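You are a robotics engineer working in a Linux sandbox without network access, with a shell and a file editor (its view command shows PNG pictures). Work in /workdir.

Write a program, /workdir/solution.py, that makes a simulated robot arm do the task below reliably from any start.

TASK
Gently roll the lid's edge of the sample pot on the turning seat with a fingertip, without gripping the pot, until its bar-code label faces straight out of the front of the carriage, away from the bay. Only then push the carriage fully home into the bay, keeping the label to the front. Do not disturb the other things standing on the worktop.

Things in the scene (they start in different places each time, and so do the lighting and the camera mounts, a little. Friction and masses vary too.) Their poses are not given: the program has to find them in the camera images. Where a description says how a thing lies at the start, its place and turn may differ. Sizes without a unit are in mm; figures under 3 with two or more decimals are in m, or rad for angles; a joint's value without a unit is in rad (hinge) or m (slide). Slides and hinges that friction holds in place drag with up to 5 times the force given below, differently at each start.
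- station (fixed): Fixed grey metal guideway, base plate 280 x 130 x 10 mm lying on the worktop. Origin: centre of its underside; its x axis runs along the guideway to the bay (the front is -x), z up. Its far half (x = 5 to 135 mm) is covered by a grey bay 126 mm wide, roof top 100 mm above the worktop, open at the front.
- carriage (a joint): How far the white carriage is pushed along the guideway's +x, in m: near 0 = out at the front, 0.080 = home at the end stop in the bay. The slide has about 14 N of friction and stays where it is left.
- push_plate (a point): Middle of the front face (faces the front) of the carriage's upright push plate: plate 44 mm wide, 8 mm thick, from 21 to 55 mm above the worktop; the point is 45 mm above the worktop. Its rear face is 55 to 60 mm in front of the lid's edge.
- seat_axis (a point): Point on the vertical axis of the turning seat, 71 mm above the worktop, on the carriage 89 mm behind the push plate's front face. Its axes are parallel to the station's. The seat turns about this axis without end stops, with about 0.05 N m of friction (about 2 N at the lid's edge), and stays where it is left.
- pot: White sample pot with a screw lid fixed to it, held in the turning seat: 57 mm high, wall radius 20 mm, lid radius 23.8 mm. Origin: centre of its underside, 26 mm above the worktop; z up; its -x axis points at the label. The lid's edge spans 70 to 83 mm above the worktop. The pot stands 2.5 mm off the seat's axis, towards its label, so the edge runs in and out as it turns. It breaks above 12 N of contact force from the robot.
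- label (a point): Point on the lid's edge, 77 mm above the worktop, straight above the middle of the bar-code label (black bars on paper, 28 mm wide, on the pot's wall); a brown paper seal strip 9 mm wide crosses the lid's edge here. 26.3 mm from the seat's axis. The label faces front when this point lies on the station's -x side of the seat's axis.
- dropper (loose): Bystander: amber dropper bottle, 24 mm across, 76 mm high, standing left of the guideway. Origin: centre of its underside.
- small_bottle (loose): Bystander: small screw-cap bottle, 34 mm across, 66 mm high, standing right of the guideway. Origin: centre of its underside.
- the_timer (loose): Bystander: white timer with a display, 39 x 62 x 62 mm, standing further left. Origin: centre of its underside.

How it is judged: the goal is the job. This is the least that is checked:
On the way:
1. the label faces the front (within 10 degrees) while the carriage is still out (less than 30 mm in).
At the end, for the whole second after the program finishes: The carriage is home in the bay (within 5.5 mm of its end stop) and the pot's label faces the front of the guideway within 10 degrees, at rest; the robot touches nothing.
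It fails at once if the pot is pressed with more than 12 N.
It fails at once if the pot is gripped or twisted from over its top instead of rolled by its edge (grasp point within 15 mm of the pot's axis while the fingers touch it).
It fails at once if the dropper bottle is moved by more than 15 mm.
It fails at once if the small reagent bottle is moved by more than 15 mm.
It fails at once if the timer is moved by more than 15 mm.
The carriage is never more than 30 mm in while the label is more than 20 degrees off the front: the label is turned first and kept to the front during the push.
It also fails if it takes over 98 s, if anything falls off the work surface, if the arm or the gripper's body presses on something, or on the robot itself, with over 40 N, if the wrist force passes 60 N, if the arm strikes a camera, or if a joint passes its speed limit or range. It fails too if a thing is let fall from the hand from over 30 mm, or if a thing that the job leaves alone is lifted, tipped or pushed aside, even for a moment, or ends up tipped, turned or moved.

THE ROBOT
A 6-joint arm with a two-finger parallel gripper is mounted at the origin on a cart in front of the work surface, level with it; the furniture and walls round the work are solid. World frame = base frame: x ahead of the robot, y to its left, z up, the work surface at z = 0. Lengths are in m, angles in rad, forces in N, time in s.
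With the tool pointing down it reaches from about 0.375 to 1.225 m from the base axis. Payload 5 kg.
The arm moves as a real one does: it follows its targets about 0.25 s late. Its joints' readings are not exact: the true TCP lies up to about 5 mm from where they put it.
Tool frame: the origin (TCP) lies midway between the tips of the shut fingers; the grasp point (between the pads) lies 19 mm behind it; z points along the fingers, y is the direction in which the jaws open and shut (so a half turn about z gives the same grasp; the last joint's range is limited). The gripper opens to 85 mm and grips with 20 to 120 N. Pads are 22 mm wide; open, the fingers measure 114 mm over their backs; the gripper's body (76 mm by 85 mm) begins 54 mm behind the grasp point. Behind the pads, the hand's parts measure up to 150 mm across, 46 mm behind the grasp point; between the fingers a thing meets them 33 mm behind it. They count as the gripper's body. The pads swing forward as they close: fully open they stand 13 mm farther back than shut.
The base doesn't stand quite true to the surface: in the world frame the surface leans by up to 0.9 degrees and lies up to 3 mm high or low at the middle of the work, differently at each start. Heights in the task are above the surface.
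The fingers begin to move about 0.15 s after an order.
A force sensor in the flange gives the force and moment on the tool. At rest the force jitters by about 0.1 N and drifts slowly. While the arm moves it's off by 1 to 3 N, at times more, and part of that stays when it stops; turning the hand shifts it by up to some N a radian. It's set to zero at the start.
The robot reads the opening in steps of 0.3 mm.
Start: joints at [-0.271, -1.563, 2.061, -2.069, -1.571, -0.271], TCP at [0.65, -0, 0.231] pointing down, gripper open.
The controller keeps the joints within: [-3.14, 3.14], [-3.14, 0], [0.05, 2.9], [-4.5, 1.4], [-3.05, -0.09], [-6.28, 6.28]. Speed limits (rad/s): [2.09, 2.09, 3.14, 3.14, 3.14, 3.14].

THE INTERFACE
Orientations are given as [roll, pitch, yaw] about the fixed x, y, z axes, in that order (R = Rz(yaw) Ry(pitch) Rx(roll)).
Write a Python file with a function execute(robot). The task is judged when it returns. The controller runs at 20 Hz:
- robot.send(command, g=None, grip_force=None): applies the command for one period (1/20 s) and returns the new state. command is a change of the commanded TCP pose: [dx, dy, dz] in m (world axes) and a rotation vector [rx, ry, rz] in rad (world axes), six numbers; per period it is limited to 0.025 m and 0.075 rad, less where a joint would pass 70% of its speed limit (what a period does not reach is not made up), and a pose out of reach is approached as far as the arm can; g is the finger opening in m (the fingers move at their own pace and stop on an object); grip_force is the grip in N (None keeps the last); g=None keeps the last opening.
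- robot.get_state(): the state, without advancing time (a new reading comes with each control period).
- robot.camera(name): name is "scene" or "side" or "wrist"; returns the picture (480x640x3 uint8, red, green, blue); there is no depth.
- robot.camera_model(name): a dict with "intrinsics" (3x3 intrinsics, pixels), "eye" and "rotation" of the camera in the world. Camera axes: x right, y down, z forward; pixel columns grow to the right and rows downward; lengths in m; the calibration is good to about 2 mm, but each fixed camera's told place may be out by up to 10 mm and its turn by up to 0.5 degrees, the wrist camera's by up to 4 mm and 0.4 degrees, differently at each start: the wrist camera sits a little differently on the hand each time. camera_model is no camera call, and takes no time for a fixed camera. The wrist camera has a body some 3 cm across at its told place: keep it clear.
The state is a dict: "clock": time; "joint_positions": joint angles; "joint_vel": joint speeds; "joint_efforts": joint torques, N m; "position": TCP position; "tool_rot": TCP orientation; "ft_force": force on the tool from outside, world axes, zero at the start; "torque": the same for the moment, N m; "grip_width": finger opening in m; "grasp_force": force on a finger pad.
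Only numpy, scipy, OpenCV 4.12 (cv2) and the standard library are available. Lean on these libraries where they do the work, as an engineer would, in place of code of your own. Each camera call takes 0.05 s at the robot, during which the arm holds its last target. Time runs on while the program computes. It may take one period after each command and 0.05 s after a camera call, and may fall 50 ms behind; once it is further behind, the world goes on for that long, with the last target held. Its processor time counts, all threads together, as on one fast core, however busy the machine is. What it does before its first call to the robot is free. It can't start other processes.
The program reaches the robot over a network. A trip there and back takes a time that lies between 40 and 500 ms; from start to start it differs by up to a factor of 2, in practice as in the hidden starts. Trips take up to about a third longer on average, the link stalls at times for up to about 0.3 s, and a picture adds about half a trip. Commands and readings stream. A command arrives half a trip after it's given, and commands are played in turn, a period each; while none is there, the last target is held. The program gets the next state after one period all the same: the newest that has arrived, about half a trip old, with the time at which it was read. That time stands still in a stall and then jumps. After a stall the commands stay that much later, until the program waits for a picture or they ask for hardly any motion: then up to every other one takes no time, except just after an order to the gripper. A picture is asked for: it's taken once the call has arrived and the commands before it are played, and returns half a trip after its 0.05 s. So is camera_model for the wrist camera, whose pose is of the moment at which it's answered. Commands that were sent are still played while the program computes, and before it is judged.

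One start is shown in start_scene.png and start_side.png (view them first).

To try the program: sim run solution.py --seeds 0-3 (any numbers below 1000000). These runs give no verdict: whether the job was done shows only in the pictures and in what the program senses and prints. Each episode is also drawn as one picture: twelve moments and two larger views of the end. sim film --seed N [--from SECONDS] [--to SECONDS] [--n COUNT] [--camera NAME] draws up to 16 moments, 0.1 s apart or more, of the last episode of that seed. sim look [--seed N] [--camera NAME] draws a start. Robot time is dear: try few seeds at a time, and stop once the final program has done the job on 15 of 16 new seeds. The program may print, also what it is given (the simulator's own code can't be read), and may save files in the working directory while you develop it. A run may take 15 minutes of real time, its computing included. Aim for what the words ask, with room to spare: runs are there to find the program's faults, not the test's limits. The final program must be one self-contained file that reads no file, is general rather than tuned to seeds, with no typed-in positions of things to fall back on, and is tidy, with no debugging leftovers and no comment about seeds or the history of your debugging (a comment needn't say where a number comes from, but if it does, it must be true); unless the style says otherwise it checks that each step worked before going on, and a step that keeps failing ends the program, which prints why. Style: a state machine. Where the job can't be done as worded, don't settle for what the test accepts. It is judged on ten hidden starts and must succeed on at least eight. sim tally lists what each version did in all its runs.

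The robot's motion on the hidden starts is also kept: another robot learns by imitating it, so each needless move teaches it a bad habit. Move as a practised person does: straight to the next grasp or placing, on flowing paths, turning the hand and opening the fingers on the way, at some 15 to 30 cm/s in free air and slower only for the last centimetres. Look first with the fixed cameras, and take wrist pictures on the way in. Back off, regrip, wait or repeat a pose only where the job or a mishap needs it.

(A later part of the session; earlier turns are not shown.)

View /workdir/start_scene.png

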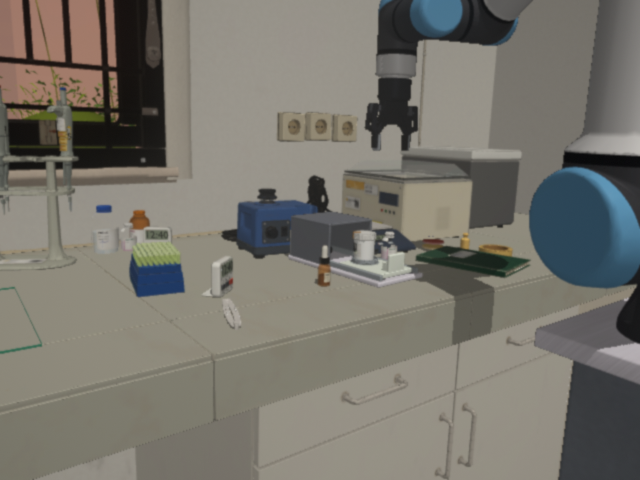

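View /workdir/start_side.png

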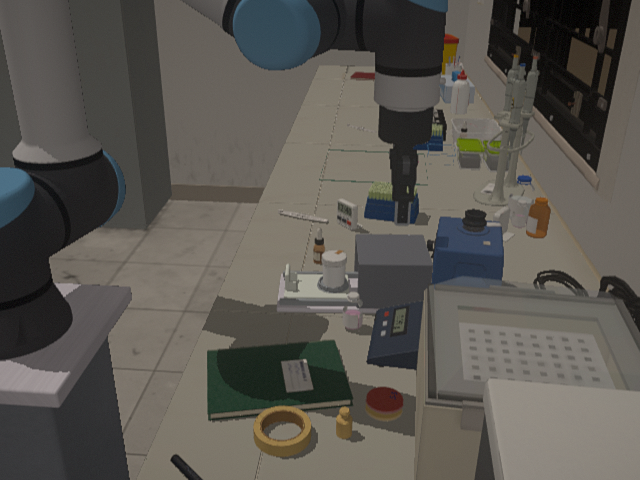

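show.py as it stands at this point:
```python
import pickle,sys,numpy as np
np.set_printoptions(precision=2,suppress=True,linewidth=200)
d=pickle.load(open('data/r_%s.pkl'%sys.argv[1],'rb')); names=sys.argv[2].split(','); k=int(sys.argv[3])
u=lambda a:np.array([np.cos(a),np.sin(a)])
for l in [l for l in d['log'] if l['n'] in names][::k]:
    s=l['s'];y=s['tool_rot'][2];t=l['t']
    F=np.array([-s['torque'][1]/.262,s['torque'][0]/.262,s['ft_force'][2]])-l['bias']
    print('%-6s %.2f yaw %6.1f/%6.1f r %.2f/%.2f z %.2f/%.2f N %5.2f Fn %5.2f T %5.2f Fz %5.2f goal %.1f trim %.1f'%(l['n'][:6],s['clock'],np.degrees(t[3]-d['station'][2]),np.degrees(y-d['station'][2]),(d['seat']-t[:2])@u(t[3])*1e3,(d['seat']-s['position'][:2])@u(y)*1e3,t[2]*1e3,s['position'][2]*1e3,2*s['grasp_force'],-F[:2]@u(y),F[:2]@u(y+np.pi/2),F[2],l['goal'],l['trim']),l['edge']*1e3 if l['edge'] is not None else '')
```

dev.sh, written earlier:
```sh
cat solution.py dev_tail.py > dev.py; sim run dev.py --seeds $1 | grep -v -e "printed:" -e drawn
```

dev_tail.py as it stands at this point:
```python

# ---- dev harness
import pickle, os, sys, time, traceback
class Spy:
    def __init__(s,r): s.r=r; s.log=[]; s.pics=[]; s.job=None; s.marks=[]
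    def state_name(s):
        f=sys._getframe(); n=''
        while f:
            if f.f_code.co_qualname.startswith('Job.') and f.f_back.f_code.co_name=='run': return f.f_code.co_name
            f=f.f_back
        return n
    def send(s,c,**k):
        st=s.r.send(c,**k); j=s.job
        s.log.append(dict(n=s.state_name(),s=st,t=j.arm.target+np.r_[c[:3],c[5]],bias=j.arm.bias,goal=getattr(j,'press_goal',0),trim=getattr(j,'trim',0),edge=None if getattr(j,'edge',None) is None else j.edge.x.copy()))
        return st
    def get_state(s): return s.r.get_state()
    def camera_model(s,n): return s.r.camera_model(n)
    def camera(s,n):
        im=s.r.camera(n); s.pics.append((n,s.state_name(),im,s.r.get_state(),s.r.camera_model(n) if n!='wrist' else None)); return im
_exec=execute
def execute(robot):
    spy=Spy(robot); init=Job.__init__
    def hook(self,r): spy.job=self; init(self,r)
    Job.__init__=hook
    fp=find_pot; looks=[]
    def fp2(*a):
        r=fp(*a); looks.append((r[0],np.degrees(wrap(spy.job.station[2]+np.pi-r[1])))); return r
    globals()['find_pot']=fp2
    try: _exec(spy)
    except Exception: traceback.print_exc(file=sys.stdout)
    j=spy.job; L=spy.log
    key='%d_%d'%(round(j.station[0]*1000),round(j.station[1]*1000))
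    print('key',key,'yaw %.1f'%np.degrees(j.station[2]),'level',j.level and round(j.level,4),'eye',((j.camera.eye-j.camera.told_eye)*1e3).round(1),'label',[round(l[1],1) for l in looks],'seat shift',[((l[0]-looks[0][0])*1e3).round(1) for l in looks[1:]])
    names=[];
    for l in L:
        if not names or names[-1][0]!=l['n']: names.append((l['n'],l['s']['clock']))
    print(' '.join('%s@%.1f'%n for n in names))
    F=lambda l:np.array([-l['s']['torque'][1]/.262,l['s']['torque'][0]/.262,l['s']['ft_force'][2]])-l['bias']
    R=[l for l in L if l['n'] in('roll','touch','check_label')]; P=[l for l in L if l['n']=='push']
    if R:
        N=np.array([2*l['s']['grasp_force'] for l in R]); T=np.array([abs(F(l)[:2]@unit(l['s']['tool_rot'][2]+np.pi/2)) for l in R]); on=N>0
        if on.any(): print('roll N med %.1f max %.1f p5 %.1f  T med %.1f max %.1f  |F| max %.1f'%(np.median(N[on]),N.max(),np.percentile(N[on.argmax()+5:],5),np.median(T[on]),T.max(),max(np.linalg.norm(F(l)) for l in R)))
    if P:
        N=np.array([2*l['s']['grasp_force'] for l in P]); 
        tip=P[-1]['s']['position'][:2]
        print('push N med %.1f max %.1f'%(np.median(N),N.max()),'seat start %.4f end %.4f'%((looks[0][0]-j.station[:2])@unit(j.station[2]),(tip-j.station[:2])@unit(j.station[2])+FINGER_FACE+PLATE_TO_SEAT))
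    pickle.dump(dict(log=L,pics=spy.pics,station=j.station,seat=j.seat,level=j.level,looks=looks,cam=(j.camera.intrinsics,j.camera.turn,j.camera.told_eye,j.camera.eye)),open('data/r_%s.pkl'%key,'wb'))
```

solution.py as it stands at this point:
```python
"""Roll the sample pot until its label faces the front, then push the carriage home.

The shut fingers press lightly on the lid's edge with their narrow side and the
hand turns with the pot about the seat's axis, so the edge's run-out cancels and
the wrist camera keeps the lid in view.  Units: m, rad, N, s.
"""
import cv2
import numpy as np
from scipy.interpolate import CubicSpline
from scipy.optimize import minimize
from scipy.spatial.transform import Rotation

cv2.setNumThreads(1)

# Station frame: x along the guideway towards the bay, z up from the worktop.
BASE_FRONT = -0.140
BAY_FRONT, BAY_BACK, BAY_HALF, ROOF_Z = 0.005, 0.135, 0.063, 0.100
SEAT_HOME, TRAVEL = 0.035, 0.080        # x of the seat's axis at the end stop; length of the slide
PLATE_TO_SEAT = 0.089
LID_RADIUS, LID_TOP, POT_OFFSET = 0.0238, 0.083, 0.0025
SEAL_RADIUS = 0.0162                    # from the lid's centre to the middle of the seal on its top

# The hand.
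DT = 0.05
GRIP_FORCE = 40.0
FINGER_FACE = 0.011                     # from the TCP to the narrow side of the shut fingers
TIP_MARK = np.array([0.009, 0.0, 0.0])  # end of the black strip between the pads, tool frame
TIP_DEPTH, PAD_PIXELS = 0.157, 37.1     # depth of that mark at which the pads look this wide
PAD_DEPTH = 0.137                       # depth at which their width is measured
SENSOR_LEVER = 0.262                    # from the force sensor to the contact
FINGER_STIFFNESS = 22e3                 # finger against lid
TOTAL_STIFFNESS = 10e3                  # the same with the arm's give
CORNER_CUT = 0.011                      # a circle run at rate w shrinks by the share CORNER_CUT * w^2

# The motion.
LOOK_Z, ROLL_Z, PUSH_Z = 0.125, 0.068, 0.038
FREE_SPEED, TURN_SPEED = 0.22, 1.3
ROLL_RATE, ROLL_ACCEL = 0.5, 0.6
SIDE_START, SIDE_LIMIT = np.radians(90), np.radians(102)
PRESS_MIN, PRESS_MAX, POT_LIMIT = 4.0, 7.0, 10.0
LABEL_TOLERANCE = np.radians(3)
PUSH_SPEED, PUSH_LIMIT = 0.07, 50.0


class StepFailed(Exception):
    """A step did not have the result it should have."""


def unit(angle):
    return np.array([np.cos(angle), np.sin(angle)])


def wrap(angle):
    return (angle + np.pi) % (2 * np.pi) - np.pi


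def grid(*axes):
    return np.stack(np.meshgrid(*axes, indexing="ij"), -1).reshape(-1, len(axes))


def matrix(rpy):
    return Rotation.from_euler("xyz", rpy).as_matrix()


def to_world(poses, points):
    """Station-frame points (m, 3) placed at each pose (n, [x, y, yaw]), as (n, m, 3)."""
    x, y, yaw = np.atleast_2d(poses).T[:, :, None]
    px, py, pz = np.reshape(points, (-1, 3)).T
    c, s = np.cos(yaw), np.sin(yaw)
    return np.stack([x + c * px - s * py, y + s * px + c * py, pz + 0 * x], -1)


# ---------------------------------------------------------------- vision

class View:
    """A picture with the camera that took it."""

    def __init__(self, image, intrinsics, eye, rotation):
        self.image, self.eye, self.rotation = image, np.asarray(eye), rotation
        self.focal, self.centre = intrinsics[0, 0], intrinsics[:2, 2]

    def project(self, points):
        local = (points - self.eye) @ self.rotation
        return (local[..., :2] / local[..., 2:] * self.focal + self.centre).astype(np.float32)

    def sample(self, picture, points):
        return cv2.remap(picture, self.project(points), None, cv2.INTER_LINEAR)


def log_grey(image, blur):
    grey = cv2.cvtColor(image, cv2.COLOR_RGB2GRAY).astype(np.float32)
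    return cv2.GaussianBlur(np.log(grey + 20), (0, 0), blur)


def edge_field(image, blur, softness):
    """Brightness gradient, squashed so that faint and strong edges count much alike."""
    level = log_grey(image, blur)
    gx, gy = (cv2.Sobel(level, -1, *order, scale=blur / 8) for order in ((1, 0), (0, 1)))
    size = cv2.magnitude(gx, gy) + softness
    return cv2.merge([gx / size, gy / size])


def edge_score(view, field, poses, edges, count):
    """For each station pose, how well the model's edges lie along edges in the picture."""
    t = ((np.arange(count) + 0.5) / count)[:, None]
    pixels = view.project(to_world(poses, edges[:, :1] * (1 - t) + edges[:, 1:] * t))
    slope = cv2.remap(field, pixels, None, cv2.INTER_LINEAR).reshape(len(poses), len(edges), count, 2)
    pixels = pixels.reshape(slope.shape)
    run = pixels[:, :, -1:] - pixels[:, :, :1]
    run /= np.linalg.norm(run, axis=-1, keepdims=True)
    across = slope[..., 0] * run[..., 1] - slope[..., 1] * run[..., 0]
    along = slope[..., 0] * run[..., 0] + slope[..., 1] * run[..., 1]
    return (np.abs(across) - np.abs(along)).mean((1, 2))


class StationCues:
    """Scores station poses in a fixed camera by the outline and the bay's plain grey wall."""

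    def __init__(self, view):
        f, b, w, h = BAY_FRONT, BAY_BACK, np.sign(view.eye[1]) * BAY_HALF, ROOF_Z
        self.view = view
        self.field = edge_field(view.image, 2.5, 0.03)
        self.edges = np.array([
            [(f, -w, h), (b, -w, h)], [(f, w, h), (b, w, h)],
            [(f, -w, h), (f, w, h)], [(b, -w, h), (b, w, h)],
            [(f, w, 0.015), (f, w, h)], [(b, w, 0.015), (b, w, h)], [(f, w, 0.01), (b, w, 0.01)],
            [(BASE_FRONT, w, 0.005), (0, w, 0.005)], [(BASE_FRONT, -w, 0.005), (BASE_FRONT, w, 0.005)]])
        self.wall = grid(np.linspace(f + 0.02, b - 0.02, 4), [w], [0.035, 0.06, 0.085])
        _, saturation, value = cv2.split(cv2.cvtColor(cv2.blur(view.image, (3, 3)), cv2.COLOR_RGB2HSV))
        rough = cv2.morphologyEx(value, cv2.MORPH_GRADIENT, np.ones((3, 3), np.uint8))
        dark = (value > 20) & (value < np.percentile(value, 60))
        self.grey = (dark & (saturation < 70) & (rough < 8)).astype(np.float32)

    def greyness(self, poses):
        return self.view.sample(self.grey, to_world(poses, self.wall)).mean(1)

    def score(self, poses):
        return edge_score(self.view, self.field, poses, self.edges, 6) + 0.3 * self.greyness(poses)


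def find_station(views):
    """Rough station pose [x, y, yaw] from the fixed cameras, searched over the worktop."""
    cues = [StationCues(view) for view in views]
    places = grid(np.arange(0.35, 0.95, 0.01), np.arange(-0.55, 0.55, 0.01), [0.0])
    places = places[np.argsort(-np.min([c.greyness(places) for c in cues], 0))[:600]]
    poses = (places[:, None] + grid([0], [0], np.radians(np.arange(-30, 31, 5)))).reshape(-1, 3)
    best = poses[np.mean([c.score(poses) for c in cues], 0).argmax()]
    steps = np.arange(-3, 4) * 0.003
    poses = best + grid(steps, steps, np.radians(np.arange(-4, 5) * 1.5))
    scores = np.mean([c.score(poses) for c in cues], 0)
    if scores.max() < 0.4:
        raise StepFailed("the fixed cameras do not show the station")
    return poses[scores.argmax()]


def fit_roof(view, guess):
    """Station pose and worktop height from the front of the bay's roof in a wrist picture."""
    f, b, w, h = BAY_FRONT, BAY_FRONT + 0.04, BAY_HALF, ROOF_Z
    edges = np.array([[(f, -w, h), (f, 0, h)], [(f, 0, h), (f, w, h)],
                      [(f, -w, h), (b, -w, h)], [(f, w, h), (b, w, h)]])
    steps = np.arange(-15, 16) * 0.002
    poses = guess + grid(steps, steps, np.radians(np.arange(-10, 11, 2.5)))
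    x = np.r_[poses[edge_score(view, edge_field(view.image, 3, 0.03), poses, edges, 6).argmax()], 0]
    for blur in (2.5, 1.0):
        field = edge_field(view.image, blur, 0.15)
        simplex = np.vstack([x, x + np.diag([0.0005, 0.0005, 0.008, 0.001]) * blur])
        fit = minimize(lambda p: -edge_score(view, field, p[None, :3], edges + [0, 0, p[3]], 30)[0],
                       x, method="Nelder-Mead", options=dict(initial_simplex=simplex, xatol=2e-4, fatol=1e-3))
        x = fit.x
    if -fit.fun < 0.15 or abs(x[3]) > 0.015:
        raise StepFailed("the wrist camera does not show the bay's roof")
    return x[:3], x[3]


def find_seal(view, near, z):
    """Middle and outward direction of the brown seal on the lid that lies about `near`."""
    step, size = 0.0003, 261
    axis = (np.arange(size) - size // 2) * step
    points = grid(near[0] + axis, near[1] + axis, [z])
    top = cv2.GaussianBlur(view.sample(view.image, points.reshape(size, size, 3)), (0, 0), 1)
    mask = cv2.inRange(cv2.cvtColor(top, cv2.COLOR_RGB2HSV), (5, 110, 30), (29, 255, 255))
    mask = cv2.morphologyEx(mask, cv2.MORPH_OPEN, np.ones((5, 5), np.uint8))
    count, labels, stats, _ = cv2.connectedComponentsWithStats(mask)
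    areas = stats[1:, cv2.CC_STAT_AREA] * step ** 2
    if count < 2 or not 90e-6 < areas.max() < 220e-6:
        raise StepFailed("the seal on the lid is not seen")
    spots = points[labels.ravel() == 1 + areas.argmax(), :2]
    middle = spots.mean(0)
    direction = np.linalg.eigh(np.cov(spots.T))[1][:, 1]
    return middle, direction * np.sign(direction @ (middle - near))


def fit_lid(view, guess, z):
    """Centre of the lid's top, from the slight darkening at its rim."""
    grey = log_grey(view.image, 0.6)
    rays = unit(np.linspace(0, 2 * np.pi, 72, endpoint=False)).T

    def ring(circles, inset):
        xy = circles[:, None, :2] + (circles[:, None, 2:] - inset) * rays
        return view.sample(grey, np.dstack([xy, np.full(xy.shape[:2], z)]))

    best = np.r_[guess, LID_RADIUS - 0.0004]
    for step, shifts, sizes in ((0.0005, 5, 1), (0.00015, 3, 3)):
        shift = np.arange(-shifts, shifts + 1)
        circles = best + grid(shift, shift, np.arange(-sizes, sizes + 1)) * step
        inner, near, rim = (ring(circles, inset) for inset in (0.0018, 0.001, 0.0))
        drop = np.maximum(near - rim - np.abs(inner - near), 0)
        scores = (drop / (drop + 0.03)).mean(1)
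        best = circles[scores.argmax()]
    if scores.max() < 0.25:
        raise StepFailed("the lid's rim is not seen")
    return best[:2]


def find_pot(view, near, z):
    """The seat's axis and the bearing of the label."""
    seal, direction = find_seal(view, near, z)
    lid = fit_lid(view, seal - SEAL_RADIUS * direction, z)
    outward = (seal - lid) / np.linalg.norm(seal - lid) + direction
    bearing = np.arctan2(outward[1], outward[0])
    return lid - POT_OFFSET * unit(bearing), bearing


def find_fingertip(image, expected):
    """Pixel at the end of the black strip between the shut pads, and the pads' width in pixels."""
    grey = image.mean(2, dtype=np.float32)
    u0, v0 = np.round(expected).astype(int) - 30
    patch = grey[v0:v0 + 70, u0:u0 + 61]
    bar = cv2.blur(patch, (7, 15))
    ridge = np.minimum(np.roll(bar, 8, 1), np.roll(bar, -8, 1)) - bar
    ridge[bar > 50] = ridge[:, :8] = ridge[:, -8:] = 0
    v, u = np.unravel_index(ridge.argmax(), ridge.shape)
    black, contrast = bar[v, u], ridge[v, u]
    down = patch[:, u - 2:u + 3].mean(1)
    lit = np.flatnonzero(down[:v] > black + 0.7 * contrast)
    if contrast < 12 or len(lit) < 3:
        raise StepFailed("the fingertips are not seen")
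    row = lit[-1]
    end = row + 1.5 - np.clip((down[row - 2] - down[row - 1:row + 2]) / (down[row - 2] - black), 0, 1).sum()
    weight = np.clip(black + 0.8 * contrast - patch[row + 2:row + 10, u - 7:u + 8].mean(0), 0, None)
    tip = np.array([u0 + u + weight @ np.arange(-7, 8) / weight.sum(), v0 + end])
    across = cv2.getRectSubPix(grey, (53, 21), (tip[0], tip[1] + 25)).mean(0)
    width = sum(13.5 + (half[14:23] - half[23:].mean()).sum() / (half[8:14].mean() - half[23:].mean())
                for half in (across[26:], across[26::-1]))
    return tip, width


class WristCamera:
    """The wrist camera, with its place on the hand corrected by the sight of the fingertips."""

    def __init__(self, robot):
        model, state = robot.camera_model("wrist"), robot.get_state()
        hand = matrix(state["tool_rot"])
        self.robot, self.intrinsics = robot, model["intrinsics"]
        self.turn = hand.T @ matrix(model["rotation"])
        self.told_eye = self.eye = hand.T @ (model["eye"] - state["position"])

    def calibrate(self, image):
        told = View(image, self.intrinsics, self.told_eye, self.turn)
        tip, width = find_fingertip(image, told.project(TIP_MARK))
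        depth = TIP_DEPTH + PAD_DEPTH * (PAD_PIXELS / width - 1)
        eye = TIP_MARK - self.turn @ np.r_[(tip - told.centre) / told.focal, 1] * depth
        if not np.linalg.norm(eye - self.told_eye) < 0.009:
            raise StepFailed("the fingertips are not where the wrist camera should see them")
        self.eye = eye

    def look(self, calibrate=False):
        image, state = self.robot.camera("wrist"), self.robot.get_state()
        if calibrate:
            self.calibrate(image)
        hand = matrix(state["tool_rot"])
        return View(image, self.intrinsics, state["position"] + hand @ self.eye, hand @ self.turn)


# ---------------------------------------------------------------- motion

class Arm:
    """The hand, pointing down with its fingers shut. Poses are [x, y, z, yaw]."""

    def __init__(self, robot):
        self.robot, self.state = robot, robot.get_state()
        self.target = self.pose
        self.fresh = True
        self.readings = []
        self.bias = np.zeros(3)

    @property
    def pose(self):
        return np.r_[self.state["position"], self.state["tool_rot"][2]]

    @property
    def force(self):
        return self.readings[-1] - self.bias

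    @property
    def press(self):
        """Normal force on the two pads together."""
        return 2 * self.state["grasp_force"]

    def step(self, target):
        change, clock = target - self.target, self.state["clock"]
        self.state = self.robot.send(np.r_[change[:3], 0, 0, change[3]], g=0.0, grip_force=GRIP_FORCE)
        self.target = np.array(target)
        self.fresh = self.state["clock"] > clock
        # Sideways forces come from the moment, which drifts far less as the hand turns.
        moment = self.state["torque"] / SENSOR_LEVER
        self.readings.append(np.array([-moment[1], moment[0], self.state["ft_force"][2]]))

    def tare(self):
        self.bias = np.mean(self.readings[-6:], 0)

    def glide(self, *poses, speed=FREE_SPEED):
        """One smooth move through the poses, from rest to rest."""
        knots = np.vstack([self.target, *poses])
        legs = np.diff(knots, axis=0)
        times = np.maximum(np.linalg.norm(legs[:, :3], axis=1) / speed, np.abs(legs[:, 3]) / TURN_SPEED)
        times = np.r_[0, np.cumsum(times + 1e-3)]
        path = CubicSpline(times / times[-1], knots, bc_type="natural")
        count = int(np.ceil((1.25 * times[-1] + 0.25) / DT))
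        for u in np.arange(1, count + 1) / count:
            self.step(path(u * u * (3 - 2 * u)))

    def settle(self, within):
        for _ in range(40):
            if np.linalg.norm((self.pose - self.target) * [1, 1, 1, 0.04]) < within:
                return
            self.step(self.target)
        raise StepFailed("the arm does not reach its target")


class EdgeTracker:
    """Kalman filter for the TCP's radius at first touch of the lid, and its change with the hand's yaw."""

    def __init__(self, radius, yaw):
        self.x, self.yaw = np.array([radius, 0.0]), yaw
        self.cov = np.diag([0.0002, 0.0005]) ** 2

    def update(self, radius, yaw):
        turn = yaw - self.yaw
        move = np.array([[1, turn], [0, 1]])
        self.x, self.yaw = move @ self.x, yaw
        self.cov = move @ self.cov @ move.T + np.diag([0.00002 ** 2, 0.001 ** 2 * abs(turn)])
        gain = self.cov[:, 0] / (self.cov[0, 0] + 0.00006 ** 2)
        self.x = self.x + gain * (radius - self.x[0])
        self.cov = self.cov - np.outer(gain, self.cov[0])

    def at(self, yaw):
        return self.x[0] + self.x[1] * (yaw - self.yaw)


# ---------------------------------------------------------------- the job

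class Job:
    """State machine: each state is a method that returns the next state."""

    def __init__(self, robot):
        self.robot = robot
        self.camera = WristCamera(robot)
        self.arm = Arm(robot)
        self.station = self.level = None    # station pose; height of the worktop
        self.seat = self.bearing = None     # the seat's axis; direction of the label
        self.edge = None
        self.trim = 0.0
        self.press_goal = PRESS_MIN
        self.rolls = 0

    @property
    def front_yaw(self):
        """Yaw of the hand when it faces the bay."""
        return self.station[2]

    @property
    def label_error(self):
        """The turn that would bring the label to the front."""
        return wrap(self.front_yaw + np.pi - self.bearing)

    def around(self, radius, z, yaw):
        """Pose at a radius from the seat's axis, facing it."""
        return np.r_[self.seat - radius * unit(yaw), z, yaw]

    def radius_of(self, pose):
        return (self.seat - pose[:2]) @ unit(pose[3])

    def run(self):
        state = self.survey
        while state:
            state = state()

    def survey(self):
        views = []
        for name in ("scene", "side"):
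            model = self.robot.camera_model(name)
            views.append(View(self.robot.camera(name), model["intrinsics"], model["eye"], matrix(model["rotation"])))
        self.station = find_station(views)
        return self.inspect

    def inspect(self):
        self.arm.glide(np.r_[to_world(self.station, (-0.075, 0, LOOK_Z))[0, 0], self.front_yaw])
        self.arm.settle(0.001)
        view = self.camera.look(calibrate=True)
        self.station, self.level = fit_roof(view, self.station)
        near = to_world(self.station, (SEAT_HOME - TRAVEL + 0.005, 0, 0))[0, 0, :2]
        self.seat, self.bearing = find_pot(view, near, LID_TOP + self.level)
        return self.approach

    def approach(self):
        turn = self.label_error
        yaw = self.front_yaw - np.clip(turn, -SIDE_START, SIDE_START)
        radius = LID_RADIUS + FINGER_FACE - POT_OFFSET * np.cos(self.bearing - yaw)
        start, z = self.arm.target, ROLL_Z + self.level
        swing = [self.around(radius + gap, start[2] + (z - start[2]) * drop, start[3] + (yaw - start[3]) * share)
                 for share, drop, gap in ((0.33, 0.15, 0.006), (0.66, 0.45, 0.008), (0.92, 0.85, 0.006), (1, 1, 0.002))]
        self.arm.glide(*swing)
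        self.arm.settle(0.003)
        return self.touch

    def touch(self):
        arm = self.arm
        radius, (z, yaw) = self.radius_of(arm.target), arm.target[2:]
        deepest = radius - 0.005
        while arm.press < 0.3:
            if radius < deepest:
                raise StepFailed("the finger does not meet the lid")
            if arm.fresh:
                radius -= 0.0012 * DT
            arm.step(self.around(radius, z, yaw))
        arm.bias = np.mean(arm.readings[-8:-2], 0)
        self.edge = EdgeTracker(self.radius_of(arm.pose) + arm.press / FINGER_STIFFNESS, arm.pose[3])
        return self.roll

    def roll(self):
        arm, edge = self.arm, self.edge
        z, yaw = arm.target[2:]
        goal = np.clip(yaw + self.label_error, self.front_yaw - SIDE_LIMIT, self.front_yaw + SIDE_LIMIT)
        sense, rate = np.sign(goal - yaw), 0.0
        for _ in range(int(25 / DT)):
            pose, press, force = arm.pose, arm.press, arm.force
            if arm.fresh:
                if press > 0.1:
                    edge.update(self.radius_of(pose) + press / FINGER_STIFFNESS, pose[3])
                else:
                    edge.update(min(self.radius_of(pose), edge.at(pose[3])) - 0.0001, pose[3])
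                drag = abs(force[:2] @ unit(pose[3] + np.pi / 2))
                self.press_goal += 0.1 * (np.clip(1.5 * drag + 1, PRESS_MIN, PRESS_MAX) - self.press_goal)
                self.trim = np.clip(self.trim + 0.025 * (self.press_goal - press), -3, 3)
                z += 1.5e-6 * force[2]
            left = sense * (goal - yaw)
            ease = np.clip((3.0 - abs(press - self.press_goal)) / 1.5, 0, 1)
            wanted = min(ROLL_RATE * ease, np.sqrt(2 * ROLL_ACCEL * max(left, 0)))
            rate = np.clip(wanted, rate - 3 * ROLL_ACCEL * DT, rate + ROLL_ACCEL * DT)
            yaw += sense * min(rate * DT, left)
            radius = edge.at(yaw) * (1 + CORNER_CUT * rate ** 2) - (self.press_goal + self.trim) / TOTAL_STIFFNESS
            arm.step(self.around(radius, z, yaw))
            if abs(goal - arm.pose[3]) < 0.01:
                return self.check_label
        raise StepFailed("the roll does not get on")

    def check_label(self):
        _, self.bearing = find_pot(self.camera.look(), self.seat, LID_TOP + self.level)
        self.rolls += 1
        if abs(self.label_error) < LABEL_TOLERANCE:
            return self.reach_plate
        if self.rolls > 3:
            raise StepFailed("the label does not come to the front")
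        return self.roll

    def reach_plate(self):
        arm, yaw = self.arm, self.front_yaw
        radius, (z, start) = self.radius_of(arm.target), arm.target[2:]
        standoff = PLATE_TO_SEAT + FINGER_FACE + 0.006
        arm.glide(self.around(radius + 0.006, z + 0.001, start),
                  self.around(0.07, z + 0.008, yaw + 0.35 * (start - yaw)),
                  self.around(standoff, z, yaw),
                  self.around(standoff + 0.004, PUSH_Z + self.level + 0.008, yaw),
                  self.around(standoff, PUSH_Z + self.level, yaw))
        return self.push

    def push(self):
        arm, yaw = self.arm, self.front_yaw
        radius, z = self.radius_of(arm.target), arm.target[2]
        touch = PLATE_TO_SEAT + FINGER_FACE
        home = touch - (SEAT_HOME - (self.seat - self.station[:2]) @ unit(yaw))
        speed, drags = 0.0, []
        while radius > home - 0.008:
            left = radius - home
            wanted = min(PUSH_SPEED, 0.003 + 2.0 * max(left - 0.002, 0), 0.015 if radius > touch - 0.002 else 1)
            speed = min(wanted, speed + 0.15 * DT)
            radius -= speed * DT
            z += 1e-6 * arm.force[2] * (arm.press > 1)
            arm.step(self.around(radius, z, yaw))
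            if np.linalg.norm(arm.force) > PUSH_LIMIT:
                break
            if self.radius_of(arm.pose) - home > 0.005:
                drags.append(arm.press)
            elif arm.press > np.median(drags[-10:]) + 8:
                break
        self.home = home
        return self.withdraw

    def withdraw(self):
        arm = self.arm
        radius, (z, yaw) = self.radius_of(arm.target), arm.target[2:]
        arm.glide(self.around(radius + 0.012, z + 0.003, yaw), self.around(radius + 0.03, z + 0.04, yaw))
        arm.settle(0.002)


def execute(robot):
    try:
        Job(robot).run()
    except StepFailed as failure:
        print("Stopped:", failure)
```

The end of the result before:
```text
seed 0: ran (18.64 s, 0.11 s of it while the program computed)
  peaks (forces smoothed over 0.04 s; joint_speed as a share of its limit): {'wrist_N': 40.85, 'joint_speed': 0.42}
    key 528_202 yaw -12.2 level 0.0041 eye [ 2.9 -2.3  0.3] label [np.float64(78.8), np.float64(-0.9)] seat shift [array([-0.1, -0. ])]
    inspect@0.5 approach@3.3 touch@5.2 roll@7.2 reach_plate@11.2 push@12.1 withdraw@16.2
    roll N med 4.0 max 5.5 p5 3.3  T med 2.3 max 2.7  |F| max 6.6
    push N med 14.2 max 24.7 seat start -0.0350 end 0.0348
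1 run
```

```bash
cd /workdir; python3 show.py 528_202 touch,roll 2; python3 show.py 528_202 push,withdraw 2; ls -t pics | head -1
```

View /workdir/pics/film_19_0.png

```text
touch  5.16 yaw  -78.8/ -77.7 r 39.24/39.75 z 72.11/73.42 N  0.00 Fn -0.82 T  0.57 Fz -0.58 goal 4.0 trim 0.0 
touch  5.26 yaw  -78.8/ -78.2 r 39.12/39.52 z 72.11/72.76 N  0.00 Fn -0.82 T  0.55 Fz  0.22 goal 4.0 trim 0.0 
touch  5.35 yaw  -78.8/ -78.5 r 39.00/39.39 z 72.11/72.46 N  0.00 Fn -0.78 T  0.54 Fz  0.43 goal 4.0 trim 0.0 
touch  5.46 yaw  -78.8/ -78.7 r 38.88/39.27 z 72.11/72.24 N  0.00 Fn -0.81 T  0.63 Fz  0.06 goal 4.0 trim 0.0 
touch  5.56 yaw  -78.8/ -78.7 r 38.76/39.12 z 72.11/72.18 N  0.00 Fn -0.82 T  0.62 Fz  0.14 goal 4.0 trim 0.0 
touch  5.66 yaw  -78.8/ -78.8 r 38.64/39.04 z 72.11/72.14 N  0.00 Fn -0.80 T  0.56 Fz -0.07 goal 4.0 trim 0.0 
touch  5.75 yaw  -78.8/ -78.8 r 38.52/38.94 z 72.11/72.13 N  0.00 Fn -0.83 T  0.54 Fz -0.10 goal 4.0 trim 0.0 
touch  5.86 yaw  -78.8/ -78.8 r 38.40/38.79 z 72.11/72.10 N  0.00 Fn -0.80 T  0.56 Fz  0.02 goal 4.0 trim 0.0 
touch  5.96 yaw  -78.8/ -78.8 r 38.28/38.66 z 72.11/72.13 N  0.00 Fn -0.84 T  0.55 Fz -0.34 goal 4.0 trim 0.0 
touch  6.05 yaw  -78.8/ -78.8 r 38.16/38.54 z 72.11/72.10 N  0.00 Fn -0.80 T  0.53 Fz  0.06 goal 4.0 trim 0.0 
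touch  6.16 yaw  -78.8/ -78.8 r 38.04/38.43 z 72.11/72.12 N  0.00 Fn -0.77 T  0.53 Fz -0.08 goal 4.0 trim 0.0 
touch  6.26 yaw  -78.8/ -78.8 r 37.92/38.30 z 72.11/72.10 N  0.00 Fn -0.80 T  0.61 Fz -0.17 goal 4.0 trim 0.0 
touch  6.36 yaw  -78.8/ -78.8 r 37.80/38.20 z 72.11/72.12 N  0.00 Fn -0.80 T  0.56 Fz -0.26 goal 4.0 trim 0.0 
touch  6.46 yaw  -78.8/ -78.8 r 37.68/38.08 z 72.11/72.12 N  0.00 Fn -0.79 T  0.55 Fz -0.23 goal 4.0 trim 0.0 
touch  6.55 yaw  -78.8/ -78.8 r 37.56/37.94 z 72.11/72.11 N  0.00 Fn -0.80 T  0.59 Fz -0.10 goal 4.0 trim 0.0 
touch  6.65 yaw  -78.8/ -78.8 r 37.44/37.85 z 72.11/72.11 N  0.00 Fn -0.75 T  0.55 Fz -0.33 goal 4.0 trim 0.0 
touch  6.76 yaw  -78.8/ -78.8 r 37.32/37.71 z 72.11/72.11 N  0.00 Fn -0.81 T  0.60 Fz  0.08 goal 4.0 trim 0.0 
touch  6.86 yaw  -78.8/ -78.8 r 37.20/37.61 z 72.11/72.10 N  0.00 Fn -0.81 T  0.56 Fz -0.17 goal 4.0 trim 0.0 
touch  6.95 yaw  -78.8/ -78.8 r 37.08/37.50 z 72.11/72.11 N  0.00 Fn -0.74 T  0.50 Fz  0.12 goal 4.0 trim 0.0 
touch  7.06 yaw  -78.8/ -78.8 r 36.96/37.35 z 72.11/72.12 N  0.24 Fn -0.49 T  0.54 Fz -0.14 goal 4.0 trim 0.0 
roll   7.15 yaw  -78.8/ -78.8 r 36.96/37.27 z 72.11/72.13 N  1.15 Fn  1.29 T -0.08 Fz -0.13 goal 4.0 trim 0.1 [37.37  0.  ]
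roll   7.26 yaw  -78.6/ -78.8 r 36.93/37.22 z 72.11/72.13 N  2.24 Fn  2.44 T -0.12 Fz  0.02 goal 4.0 trim 0.2 [37.34  0.  ]
roll   7.36 yaw  -78.0/ -78.8 r 36.90/37.17 z 72.11/72.12 N  2.88 Fn  3.09 T -0.09 Fz -0.16 goal 4.0 trim 0.3 [37.33 -0.  ]
roll   7.46 yaw  -77.0/ -78.7 r 36.88/37.14 z 72.11/72.16 N  3.27 Fn  3.51 T  0.35 Fz -0.16 goal 4.0 trim 0.3 [37.3 -0. ]
roll   7.56 yaw  -75.7/ -78.4 r 36.88/37.11 z 72.11/72.15 N  3.52 Fn  3.90 T  1.65 Fz -1.17 goal 4.0 trim 0.4 [37.3  -0.01]
roll   7.66 yaw  -74.1/ -77.8 r 36.87/37.17 z 72.10/72.20 N  3.96 Fn  4.35 T  2.11 Fz -1.74 goal 4.0 trim 0.4 [37.28 -0.02]
roll   7.76 yaw  -72.1/ -76.9 r 36.92/37.15 z 72.10/72.22 N  4.61 Fn  5.07 T  2.14 Fz -1.49 goal 4.0 trim 0.4 [37.31  0.04]
roll   7.86 yaw  -69.8/ -75.7 r 36.98/37.15 z 72.09/72.20 N  5.09 Fn  5.53 T  2.14 Fz -0.99 goal 4.1 trim 0.4 [37.33  0.13]
roll   7.96 yaw  -67.1/ -74.2 r 37.04/37.13 z 72.09/72.21 N  5.31 Fn  5.78 T  2.10 Fz -1.37 goal 4.1 trim 0.3 [37.35  0.21]
roll   8.05 yaw  -64.3/ -72.5 r 37.08/37.14 z 72.08/72.18 N  5.39 Fn  5.93 T  2.22 Fz -1.74 goal 4.1 trim 0.2 [37.37  0.27]
roll   8.16 yaw  -61.4/ -70.1 r 37.12/37.17 z 72.08/72.21 N  5.45 Fn  6.00 T  2.20 Fz -1.20 goal 4.2 trim 0.2 [37.39  0.35]
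roll   8.26 yaw  -58.5/ -67.6 r 37.20/37.20 z 72.08/72.15 N  5.52 Fn  6.08 T  2.17 Fz -0.95 goal 4.2 trim 0.1 [37.44  0.5 ]
roll   8.35 yaw  -55.7/ -65.2 r 37.23/37.18 z 72.08/72.19 N  5.26 Fn  5.82 T  2.22 Fz -0.35 goal 4.2 trim 0.0 [37.46  0.51]
roll   8.44 yaw  -52.8/ -62.6 r 37.20/37.25 z 72.07/72.17 N  4.86 Fn  5.46 T  2.27 Fz -0.78 goal 4.2 trim 0.0 [37.45  0.35]
roll   8.55 yaw  -49.9/ -59.6 r 37.21/37.27 z 72.07/72.18 N  4.77 Fn  5.38 T  2.25 Fz -0.91 goal 4.3 trim -0.0 [37.47  0.34]
roll   8.66 yaw  -47.1/ -56.5 r 37.26/37.29 z 72.07/72.14 N  4.94 Fn  5.53 T  2.25 Fz -1.09 goal 4.3 trim -0.1 [37.5   0.43]
roll   8.76 yaw  -44.2/ -53.6 r 37.31/37.34 z 72.07/72.13 N  5.12 Fn  5.72 T  2.27 Fz -0.28 goal 4.3 trim -0.1 [37.53  0.48]
roll   8.86 yaw  -41.3/ -50.8 r 37.36/37.38 z 72.07/72.11 N  5.18 Fn  5.80 T  2.32 Fz -0.72 goal 4.3 trim -0.1 [37.57  0.56]
roll   8.96 yaw  -38.5/ -47.9 r 37.43/37.40 z 72.07/72.10 N  5.10 Fn  5.78 T  2.24 Fz  0.04 goal 4.3 trim -0.2 [37.62  0.64]
roll   9.06 yaw  -35.6/ -45.1 r 37.46/37.46 z 72.07/72.09 N  4.90 Fn  5.59 T  2.32 Fz  0.13 goal 4.4 trim -0.2 [37.65  0.63]
roll   9.16 yaw  -32.7/ -42.2 r 37.49/37.44 z 72.07/72.12 N  4.64 Fn  5.38 T  2.39 Fz  0.21 goal 4.4 trim -0.2 [37.68  0.64]
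roll   9.26 yaw  -29.9/ -39.3 r 37.50/37.50 z 72.07/72.04 N  4.38 Fn  5.09 T  2.37 Fz  0.29 goal 4.4 trim -0.2 [37.7   0.58]
roll   9.36 yaw  -27.0/ -36.5 r 37.50/37.57 z 72.07/72.03 N  4.21 Fn  4.91 T  2.43 Fz -0.19 goal 4.4 trim -0.2 [37.72  0.53]
roll   9.45 yaw  -24.1/ -33.8 r 37.53/37.61 z 72.07/72.01 N  4.13 Fn  4.85 T  2.40 Fz  0.30 goal 4.5 trim -0.2 [37.75  0.53]
roll   9.56 yaw  -21.3/ -30.7 r 37.58/37.60 z 72.07/72.00 N  4.05 Fn  4.77 T  2.48 Fz -0.06 goal 4.5 trim -0.2 [37.77  0.6 ]
roll   9.65 yaw  -18.4/ -28.2 r 37.56/37.65 z 72.07/71.99 N  3.88 Fn  4.65 T  2.44 Fz  0.24 goal 4.5 trim -0.2 [37.8  0.5]
roll   9.75 yaw  -15.6/ -25.5 r 37.58/37.67 z 72.07/72.00 N  3.63 Fn  4.37 T  2.47 Fz -0.24 goal 4.6 trim -0.1 [37.82  0.48]
roll   9.86 yaw  -12.7/ -22.5 r 37.60/37.69 z 72.07/71.97 N  3.50 Fn  4.30 T  2.53 Fz -0.29 goal 4.6 trim -0.1 [37.84  0.48]
roll   9.95 yaw   -9.9/ -19.9 r 37.58/37.68 z 72.07/71.99 N  3.43 Fn  4.14 T  2.54 Fz -0.46 goal 4.6 trim -0.0 [37.86  0.42]
roll   10.06 yaw   -7.4/ -16.9 r 37.52/37.72 z 72.06/71.96 N  3.33 Fn  4.09 T  2.60 Fz -0.26 goal 4.7 trim 0.0 [37.85  0.31]
roll   10.15 yaw   -5.2/ -14.3 r 37.53/37.79 z 72.06/71.93 N  3.31 Fn  4.07 T  2.64 Fz -0.80 goal 4.7 trim 0.1 [37.89  0.4 ]
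roll   10.25 yaw   -3.4/ -11.5 r 37.51/37.75 z 72.06/71.93 N  3.44 Fn  4.23 T  2.66 Fz -0.02 goal 4.8 trim 0.2 [37.91  0.39]
roll   10.36 yaw   -2.0/  -8.8 r 37.50/37.74 z 72.06/71.90 N  3.43 Fn  4.21 T  2.62 Fz -0.16 goal 4.8 trim 0.2 [37.92  0.38]
roll   10.46 yaw   -0.9/  -6.5 r 37.48/37.78 z 72.06/71.89 N  3.32 Fn  4.13 T  2.68 Fz -0.62 goal 4.8 trim 0.3 [37.94  0.37]
roll   10.55 yaw   -0.2/  -4.8 r 37.44/37.79 z 72.06/71.87 N  3.29 Fn  4.09 T  2.67 Fz -0.03 goal 4.9 trim 0.4 [37.93  0.28]
roll   10.66 yaw   -0.0/  -3.0 r 37.41/37.78 z 72.06/71.88 N  3.28 Fn  4.05 T  2.69 Fz -0.05 goal 4.9 trim 0.5 [37.93  0.25]
roll   10.76 yaw   -0.0/  -1.8 r 37.39/37.78 z 72.06/71.87 N  3.32 Fn  4.18 T  2.72 Fz  0.14 goal 4.9 trim 0.5 [37.93  0.22]
roll   10.86 yaw   -0.0/  -1.0 r 37.39/37.77 z 72.06/71.89 N  3.43 Fn  4.27 T  2.74 Fz  0.02 goal 5.0 trim 0.6 [37.94  0.24]
roll   10.95 yaw   -0.0/  -0.5 r 37.37/37.82 z 72.06/71.84 N  3.57 Fn  4.40 T  2.71 Fz -0.18 goal 5.0 trim 0.7 [37.94  0.22]
push   12.05 yaw    0.0/   0.0 r 105.62/100.62 z 42.11/63.44 N  0.00 Fn  0.95 T  0.69 Fz -0.71 goal 5.0 trim 0.7 [37.94  0.22]
push   12.16 yaw    0.0/   0.0 r 104.13/104.20 z 42.11/54.23 N  0.00 Fn  0.76 T  0.67 Fz -0.81 goal 5.0 trim 0.7 [37.94  0.22]
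push   12.25 yaw    0.0/   0.0 r 102.62/105.15 z 42.11/48.85 N  0.00 Fn  0.66 T  0.66 Fz -0.20 goal 5.0 trim 0.7 [37.94  0.22]
push   12.34 yaw    0.0/  -0.0 r 101.12/104.97 z 42.11/45.70 N  0.00 Fn  0.61 T  0.69 Fz  0.02 goal 5.0 trim 0.7 [37.94  0.22]
push   12.46 yaw    0.0/  -0.0 r 99.62/104.04 z 42.11/43.68 N  0.00 Fn  0.58 T  0.66 Fz -0.03 goal 5.0 trim 0.7 [37.94  0.22]
push   12.56 yaw    0.0/  -0.0 r 98.12/102.81 z 42.11/42.87 N  0.00 Fn  0.56 T  0.68 Fz  0.02 goal 5.0 trim 0.7 [37.94  0.22]
push   12.65 yaw    0.0/  -0.0 r 96.25/101.55 z 42.11/42.51 N  0.00 Fn  0.59 T  0.69 Fz  0.16 goal 5.0 trim 0.7 [37.94  0.22]
push   12.76 yaw    0.0/   0.0 r 92.87/100.43 z 42.11/42.13 N 14.15 Fn 15.07 T -1.10 Fz 16.16 goal 5.0 trim 0.7 [37.94  0.22]
push   12.86 yaw    0.0/   0.0 r 88.00/98.90 z 42.14/42.05 N 14.40 Fn 15.24 T -1.80 Fz 16.88 goal 5.0 trim 0.7 [37.94  0.22]
push   12.94 yaw    0.0/   0.0 r 81.62/97.07 z 42.18/42.02 N 14.53 Fn 15.37 T -2.06 Fz 17.14 goal 5.0 trim 0.7 [37.94  0.22]
push   13.05 yaw    0.0/   0.0 r 74.62/93.59 z 42.21/42.01 N 14.71 Fn 15.61 T -2.53 Fz 17.48 goal 5.0 trim 0.7 [37.94  0.22]
push   13.16 yaw    0.0/   0.0 r 67.62/88.69 z 42.24/42.00 N 14.89 Fn 15.75 T -2.95 Fz 17.49 goal 5.0 trim 0.7 [37.94  0.22]
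push   13.26 yaw    0.0/   0.0 r 60.76/83.05 z 42.28/42.02 N 14.99 Fn 15.91 T -3.44 Fz 16.56 goal 5.0 trim 0.7 [37.94  0.22]
push   13.36 yaw    0.0/   0.0 r 55.01/76.83 z 42.31/41.99 N 15.04 Fn 15.96 T -3.46 Fz 15.55 goal 5.0 trim 0.7 [37.94  0.22]
push   13.45 yaw    0.0/   0.0 r 50.35/70.83 z 42.34/42.03 N 15.02 Fn 15.97 T -3.71 Fz 15.88 goal 5.0 trim 0.7 [37.94  0.22]
push   13.56 yaw    0.0/   0.0 r 46.57/64.07 z 42.37/42.07 N 14.94 Fn 15.84 T -3.97 Fz 15.04 goal 5.0 trim 0.7 [37.94  0.22]
push   13.65 yaw    0.0/   0.0 r 43.52/58.81 z 42.40/42.08 N 14.81 Fn 15.63 T -4.29 Fz 14.77 goal 5.0 trim 0.7 [37.94  0.22]
push   13.76 yaw    0.0/   0.0 r 41.04/53.52 z 42.43/42.07 N 14.68 Fn 15.55 T -4.18 Fz 14.73 goal 5.0 trim 0.7 [37.94  0.22]
push   13.85 yaw    0.0/   0.0 r 39.04/49.72 z 42.46/42.11 N 14.58 Fn 15.42 T -4.09 Fz 14.83 goal 5.0 trim 0.7 [37.94  0.22]
push   13.96 yaw    0.0/   0.0 r 37.41/46.06 z 42.49/42.11 N 14.47 Fn 15.43 T -4.09 Fz 14.78 goal 5.0 trim 0.7 [37.94  0.22]
push   14.05 yaw    0.0/   0.0 r 36.09/43.47 z 42.52/42.13 N 14.40 Fn 15.30 T -3.99 Fz 13.68 goal 5.0 trim 0.7 [37.94  0.22]
push   14.16 yaw    0.0/   0.0 r 35.03/41.02 z 42.55/42.16 N 14.33 Fn 15.18 T -3.90 Fz 13.36 goal 5.0 trim 0.7 [37.94  0.22]
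push   14.25 yaw    0.0/   0.0 r 34.17/39.39 z 42.58/42.14 N 14.27 Fn 15.20 T -3.83 Fz 13.05 goal 5.0 trim 0.7 [37.94  0.22]
push   14.36 yaw    0.0/   0.0 r 33.47/37.76 z 42.60/42.17 N 14.23 Fn 15.19 T -3.74 Fz 12.25 goal 5.0 trim 0.7 [37.94  0.22]
push   14.46 yaw    0.0/   0.0 r 32.90/36.57 z 42.63/42.18 N 14.20 Fn 15.14 T -3.65 Fz 11.96 goal 5.0 trim 0.7 [37.94  0.22]
push   14.55 yaw    0.0/   0.0 r 32.44/35.67 z 42.65/42.18 N 14.17 Fn 15.16 T -3.58 Fz 11.69 goal 5.0 trim 0.7 [37.94  0.22]
push   14.66 yaw    0.0/   0.0 r 32.07/34.84 z 42.67/42.17 N 14.15 Fn 15.12 T -3.52 Fz 11.04 goal 5.0 trim 0.7 [37.94  0.22]
push   14.76 yaw    0.0/   0.0 r 31.76/34.20 z 42.70/42.21 N 14.13 Fn 15.13 T -3.34 Fz 10.70 goal 5.0 trim 0.7 [37.94  0.22]
push   14.86 yaw    0.0/   0.0 r 31.46/33.72 z 42.72/42.20 N 14.11 Fn 15.13 T -3.28 Fz 10.40 goal 5.0 trim 0.7 [37.94  0.22]
push   14.96 yaw    0.0/   0.0 r 31.16/33.34 z 42.74/42.18 N 14.10 Fn 15.16 T -3.14 Fz 10.22 goal 5.0 trim 0.7 [37.94  0.22]
push   15.04 yaw    0.0/   0.0 r 30.86/33.00 z 42.76/42.23 N 14.09 Fn 15.14 T -3.10 Fz  9.81 goal 5.0 trim 0.7 [37.94  0.22]
push   15.15 yaw    0.0/   0.0 r 30.56/32.70 z 42.78/42.21 N 14.09 Fn 15.20 T -3.03 Fz  9.60 goal 5.0 trim 0.7 [37.94  0.22]
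push   15.26 yaw    0.0/   0.0 r 30.26/32.35 z 42.80/42.20 N 14.09 Fn 15.18 T -2.89 Fz  9.39 goal 5.0 trim 0.7 [37.94  0.22]
push   15.35 yaw    0.0/   0.0 r 29.96/32.07 z 42.82/42.24 N 14.08 Fn 15.15 T -2.88 Fz  9.24 goal 5.0 trim 0.7 [37.94  0.22]
push   15.45 yaw    0.0/   0.0 r 29.66/31.81 z 42.83/42.24 N 14.08 Fn 15.17 T -2.82 Fz  8.87 goal 5.0 trim 0.7 [37.94  0.22]
push   15.56 yaw    0.0/   0.0 r 29.36/31.49 z 42.85/42.25 N 14.08 Fn 15.18 T -2.70 Fz  8.59 goal 5.0 trim 0.7 [37.94  0.22]
push   15.66 yaw    0.0/   0.0 r 29.06/31.22 z 42.87/42.24 N 14.09 Fn 15.18 T -2.63 Fz  7.83 goal 5.0 trim 0.7 [37.94  0.22]
push   15.76 yaw    0.0/   0.0 r 28.76/30.93 z 42.88/42.25 N 14.08 Fn 15.21 T -2.52 Fz  8.13 goal 5.0 trim 0.7 [37.94  0.22]
push   15.86 yaw    0.0/   0.0 r 28.46/30.68 z 42.90/42.24 N 14.08 Fn 15.20 T -2.45 Fz  7.64 goal 5.0 trim 0.7 [37.94  0.22]
push   15.95 yaw    0.0/   0.0 r 28.16/30.37 z 42.92/42.27 N 14.08 Fn 15.26 T -2.37 Fz  7.49 goal 5.0 trim 0.7 [37.94  0.22]
push   16.05 yaw    0.0/   0.0 r 27.86/30.23 z 42.93/42.21 N 18.97 Fn 20.23 T -2.97 Fz 12.59 goal 5.0 trim 0.7 [37.94  0.22]
push   16.16 yaw    0.0/   0.0 r 27.56/30.19 z 42.96/42.18 N 24.69 Fn 26.04 T -3.85 Fz 18.95 goal 5.0 trim 0.7 [37.94  0.22]
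withdr 16.26 yaw    0.0/   0.0 r 31.59/30.11 z 43.64/42.16 N 29.86 Fn 31.27 T -4.63 Fz 24.70 goal 5.0 trim 0.7 [37.94  0.22]
withdr 16.36 yaw    0.0/   0.0 r 40.70/30.15 z 46.54/42.15 N 28.87 Fn 30.32 T -4.47 Fz 23.54 goal 5.0 trim 0.7 [37.94  0.22]
withdr 16.40 yaw    0.0/   0.0 r 48.90/30.28 z 54.93/42.28 N 17.16 Fn 18.41 T -2.11 Fz  9.05 goal 5.0 trim 0.7 [37.94  0.22]
withdr 16.55 yaw    0.0/  -0.0 r 53.93/33.53 z 67.33/44.51 N  0.00 Fn  0.41 T  0.71 Fz -0.34 goal 5.0 trim 0.7 [37.94  0.22]
withdr 16.65 yaw    0.0/  -0.0 r 56.61/39.06 z 78.39/47.67 N  0.00 Fn  0.51 T  0.70 Fz -0.65 goal 5.0 trim 0.7 [37.94  0.22]
withdr 16.76 yaw    0.0/  -0.0 r 57.56/45.23 z 82.96/54.54 N  0.00 Fn  0.64 T  0.65 Fz -0.69 goal 5.0 trim 0.7 [37.94  0.22]
withdr 16.86 yaw    0.0/   0.0 r 57.56/49.88 z 82.96/63.34 N  0.00 Fn  0.61 T  0.66 Fz -0.01 goal 5.0 trim 0.7 [37.94  0.22]
withdr 16.96 yaw    0.0/   0.0 r 57.56/53.14 z 82.96/71.59 N  0.00 Fn  0.70 T  0.66 Fz -0.01 goal 5.0 trim 0.7 [37.94  0.22]
withdr 17.04 yaw    0.0/   0.0 r 57.56/54.93 z 82.96/76.31 N  0.00 Fn  0.62 T  0.70 Fz  0.86 goal 5.0 trim 0.7 [37.94  0.22]
withdr 17.15 yaw    0.0/   0.0 r 57.56/56.25 z 82.96/79.81 N  0.00 Fn  0.61 T  0.62 Fz  0.07 goal 5.0 trim 0.7 [37.94  0.22]
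withdr 17.25 yaw    0.0/  -0.0 r 57.56/56.90 z 82.96/81.41 N  0.00 Fn  0.59 T  0.62 Fz -0.25 goal 5.0 trim 0.7 [37.94  0.22]
film_19_0.png
```

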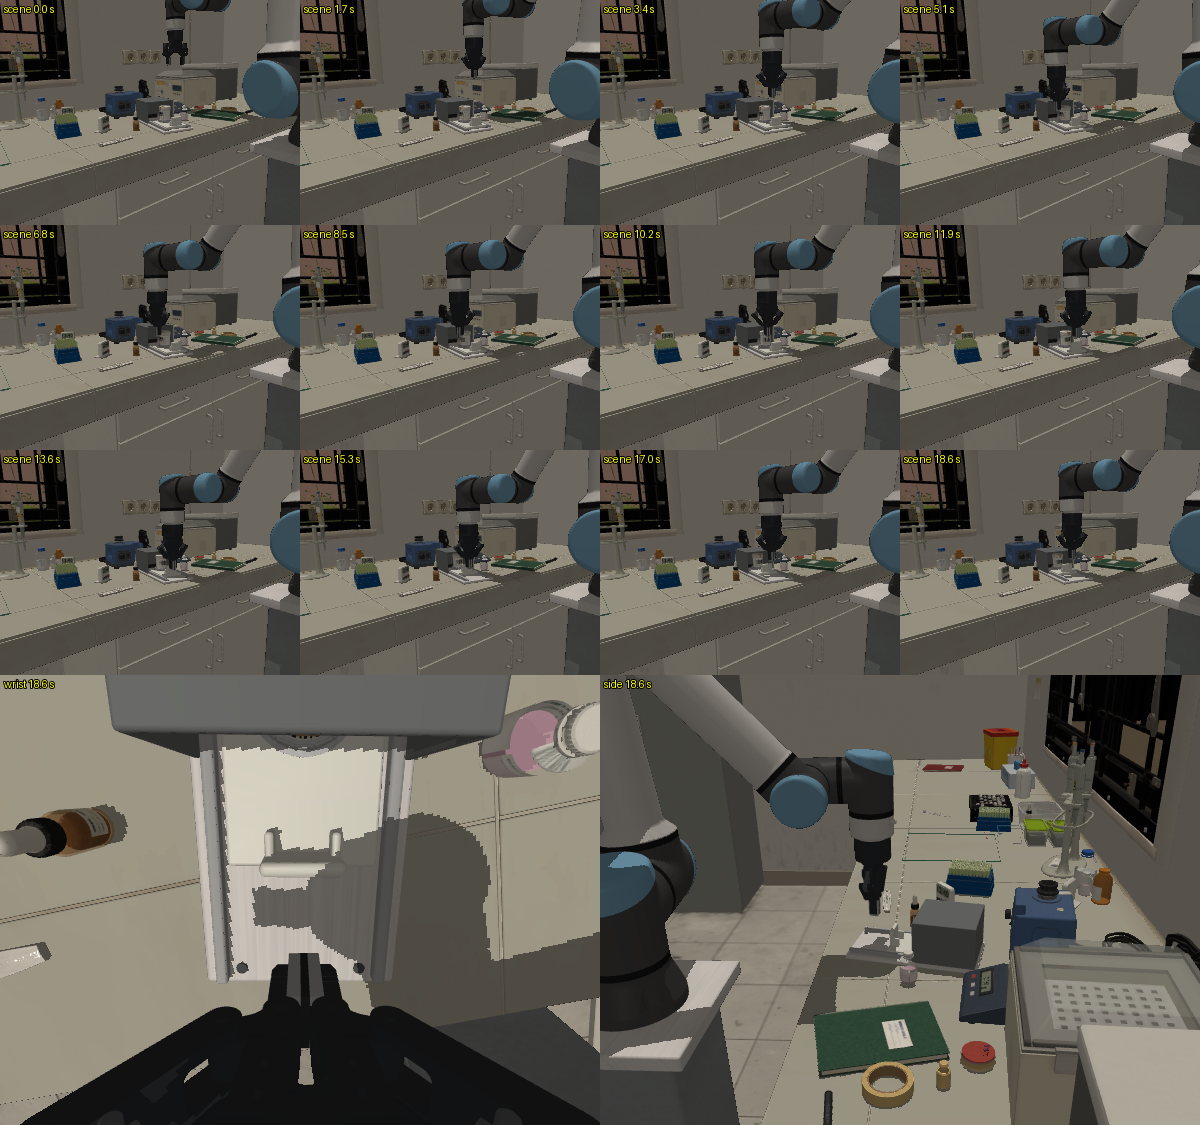

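```bash
cd /workdir; python3 - <<'E'
s=open('solution.py').read()
s=s.replace("z += 1e-6 * arm.force[2] * (arm.press > 1)","z += 5e-6 * arm.force[2] * (arm.press > 1)")
s=s.replace("np.median(drags[-10:]) + 8","np.median(drags[-10:]) + 3")
s=s.replace("""self.around(standoff, z, yaw),
                  self.around(standoff + 0.004, PUSH_Z + self.level + 0.008, yaw),""","""self.around(standoff + 0.003, z + 0.002, yaw),
                  self.around(standoff + 0.008, PUSH_Z + self.level + 0.010, yaw),""")
open('solution.py','w').write(s)
E
sed -i 's/\[round(l\[1\],1) for l in looks\]/[round(float(l[1]),1) for l in looks]/' dev_tail.py
bash dev.sh 1-4
```

```text
seed 1: ran (26.62 s, 0.12 s of it while the program computed)
  peaks (forces smoothed over 0.04 s; joint_speed as a share of its limit): {'wrist_N': 23.56, 'joint_speed': 0.51}
    Stopped: the arm does not reach its target
    key 562_357 yaw 10.9 level 0.0012 eye [ 2.5  2.  -0.3] label [-160.3, -10.4, 0.1] seat shift [array([-0.9, -0.6]), array([-0.9, -0.7])]
    inspect@0.5 approach@3.7 touch@5.8 roll@7.8 reach_plate@17.2 push@19.1 withdraw@22.7
    roll N med 5.5 max 7.3 p5 1.5  T med 3.1 max 3.3  |F| max 9.6
    push N med 14.2 max 17.4 seat start -0.0427 end 0.0325
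seed 2: ran (21.22 s, 0.12 s of it while the program computed)
  peaks (forces smoothed over 0.04 s; joint_speed as a share of its limit): {'wrist_N': 29.62, 'joint_speed': 0.43}
    key 540_259 yaw -10.9 level 0.0 eye [ 3.5 -1.6 -0.6] label [123.4, -0.7] seat shift [array([-0. ,  0.1])]
    inspect@0.6 approach@3.5 touch@5.7 roll@7.4 reach_plate@13.2 push@14.4 withdraw@18.7
    roll N med 3.4 max 5.3 p5 2.6  T med 2.3 max 2.4  |F| max 6.8
    push N med 14.1 max 19.4 seat start -0.0375 end 0.0353
seed 3: ran (22.04 s, 0.12 s of it while the program computed)
  peaks (forces smoothed over 0.04 s; joint_speed as a share of its limit): {'wrist_N': 29.47, 'joint_speed': 0.49}
    key 577_150 yaw -3.6 level 0.0003 eye [ 0.2 -1.1  1.2] label [140.0, -0.4] seat shift [array([-0. ,  0.3])]
    inspect@0.5 approach@2.8 touch@4.9 roll@6.9 reach_plate@13.5 push@14.8 withdraw@19.5
    roll N med 3.6 max 5.9 p5 2.8  T med 2.5 max 2.7  |F| max 6.9
    push N med 14.1 max 19.9 seat start -0.0433 end 0.0357
seed 4: ran (23.82 s, 0.08 s of it while the program computed)
  peaks (forces smoothed over 0.04 s; joint_speed as a share of its limit): {'wrist_N': 30.11, 'joint_speed': 0.48}
    Stopped: the arm does not reach its target
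    key 590_209 yaw -11.2 level 0.003 eye [-0.6 -1.  -2.5] label [-149.6, -1.6] seat shift [array([0.1, 0.1])]
    inspect@0.6 approach@3.3 touch@5.6 roll@7.6 reach_plate@14.3 push@15.8 withdraw@19.8
    roll N med 4.4 max 6.8 p5 3.5  T med 2.7 max 3.0  |F| max 9.0
    push N med 14.1 max 19.3 seat start -0.0391 end 0.0339
4 run
```

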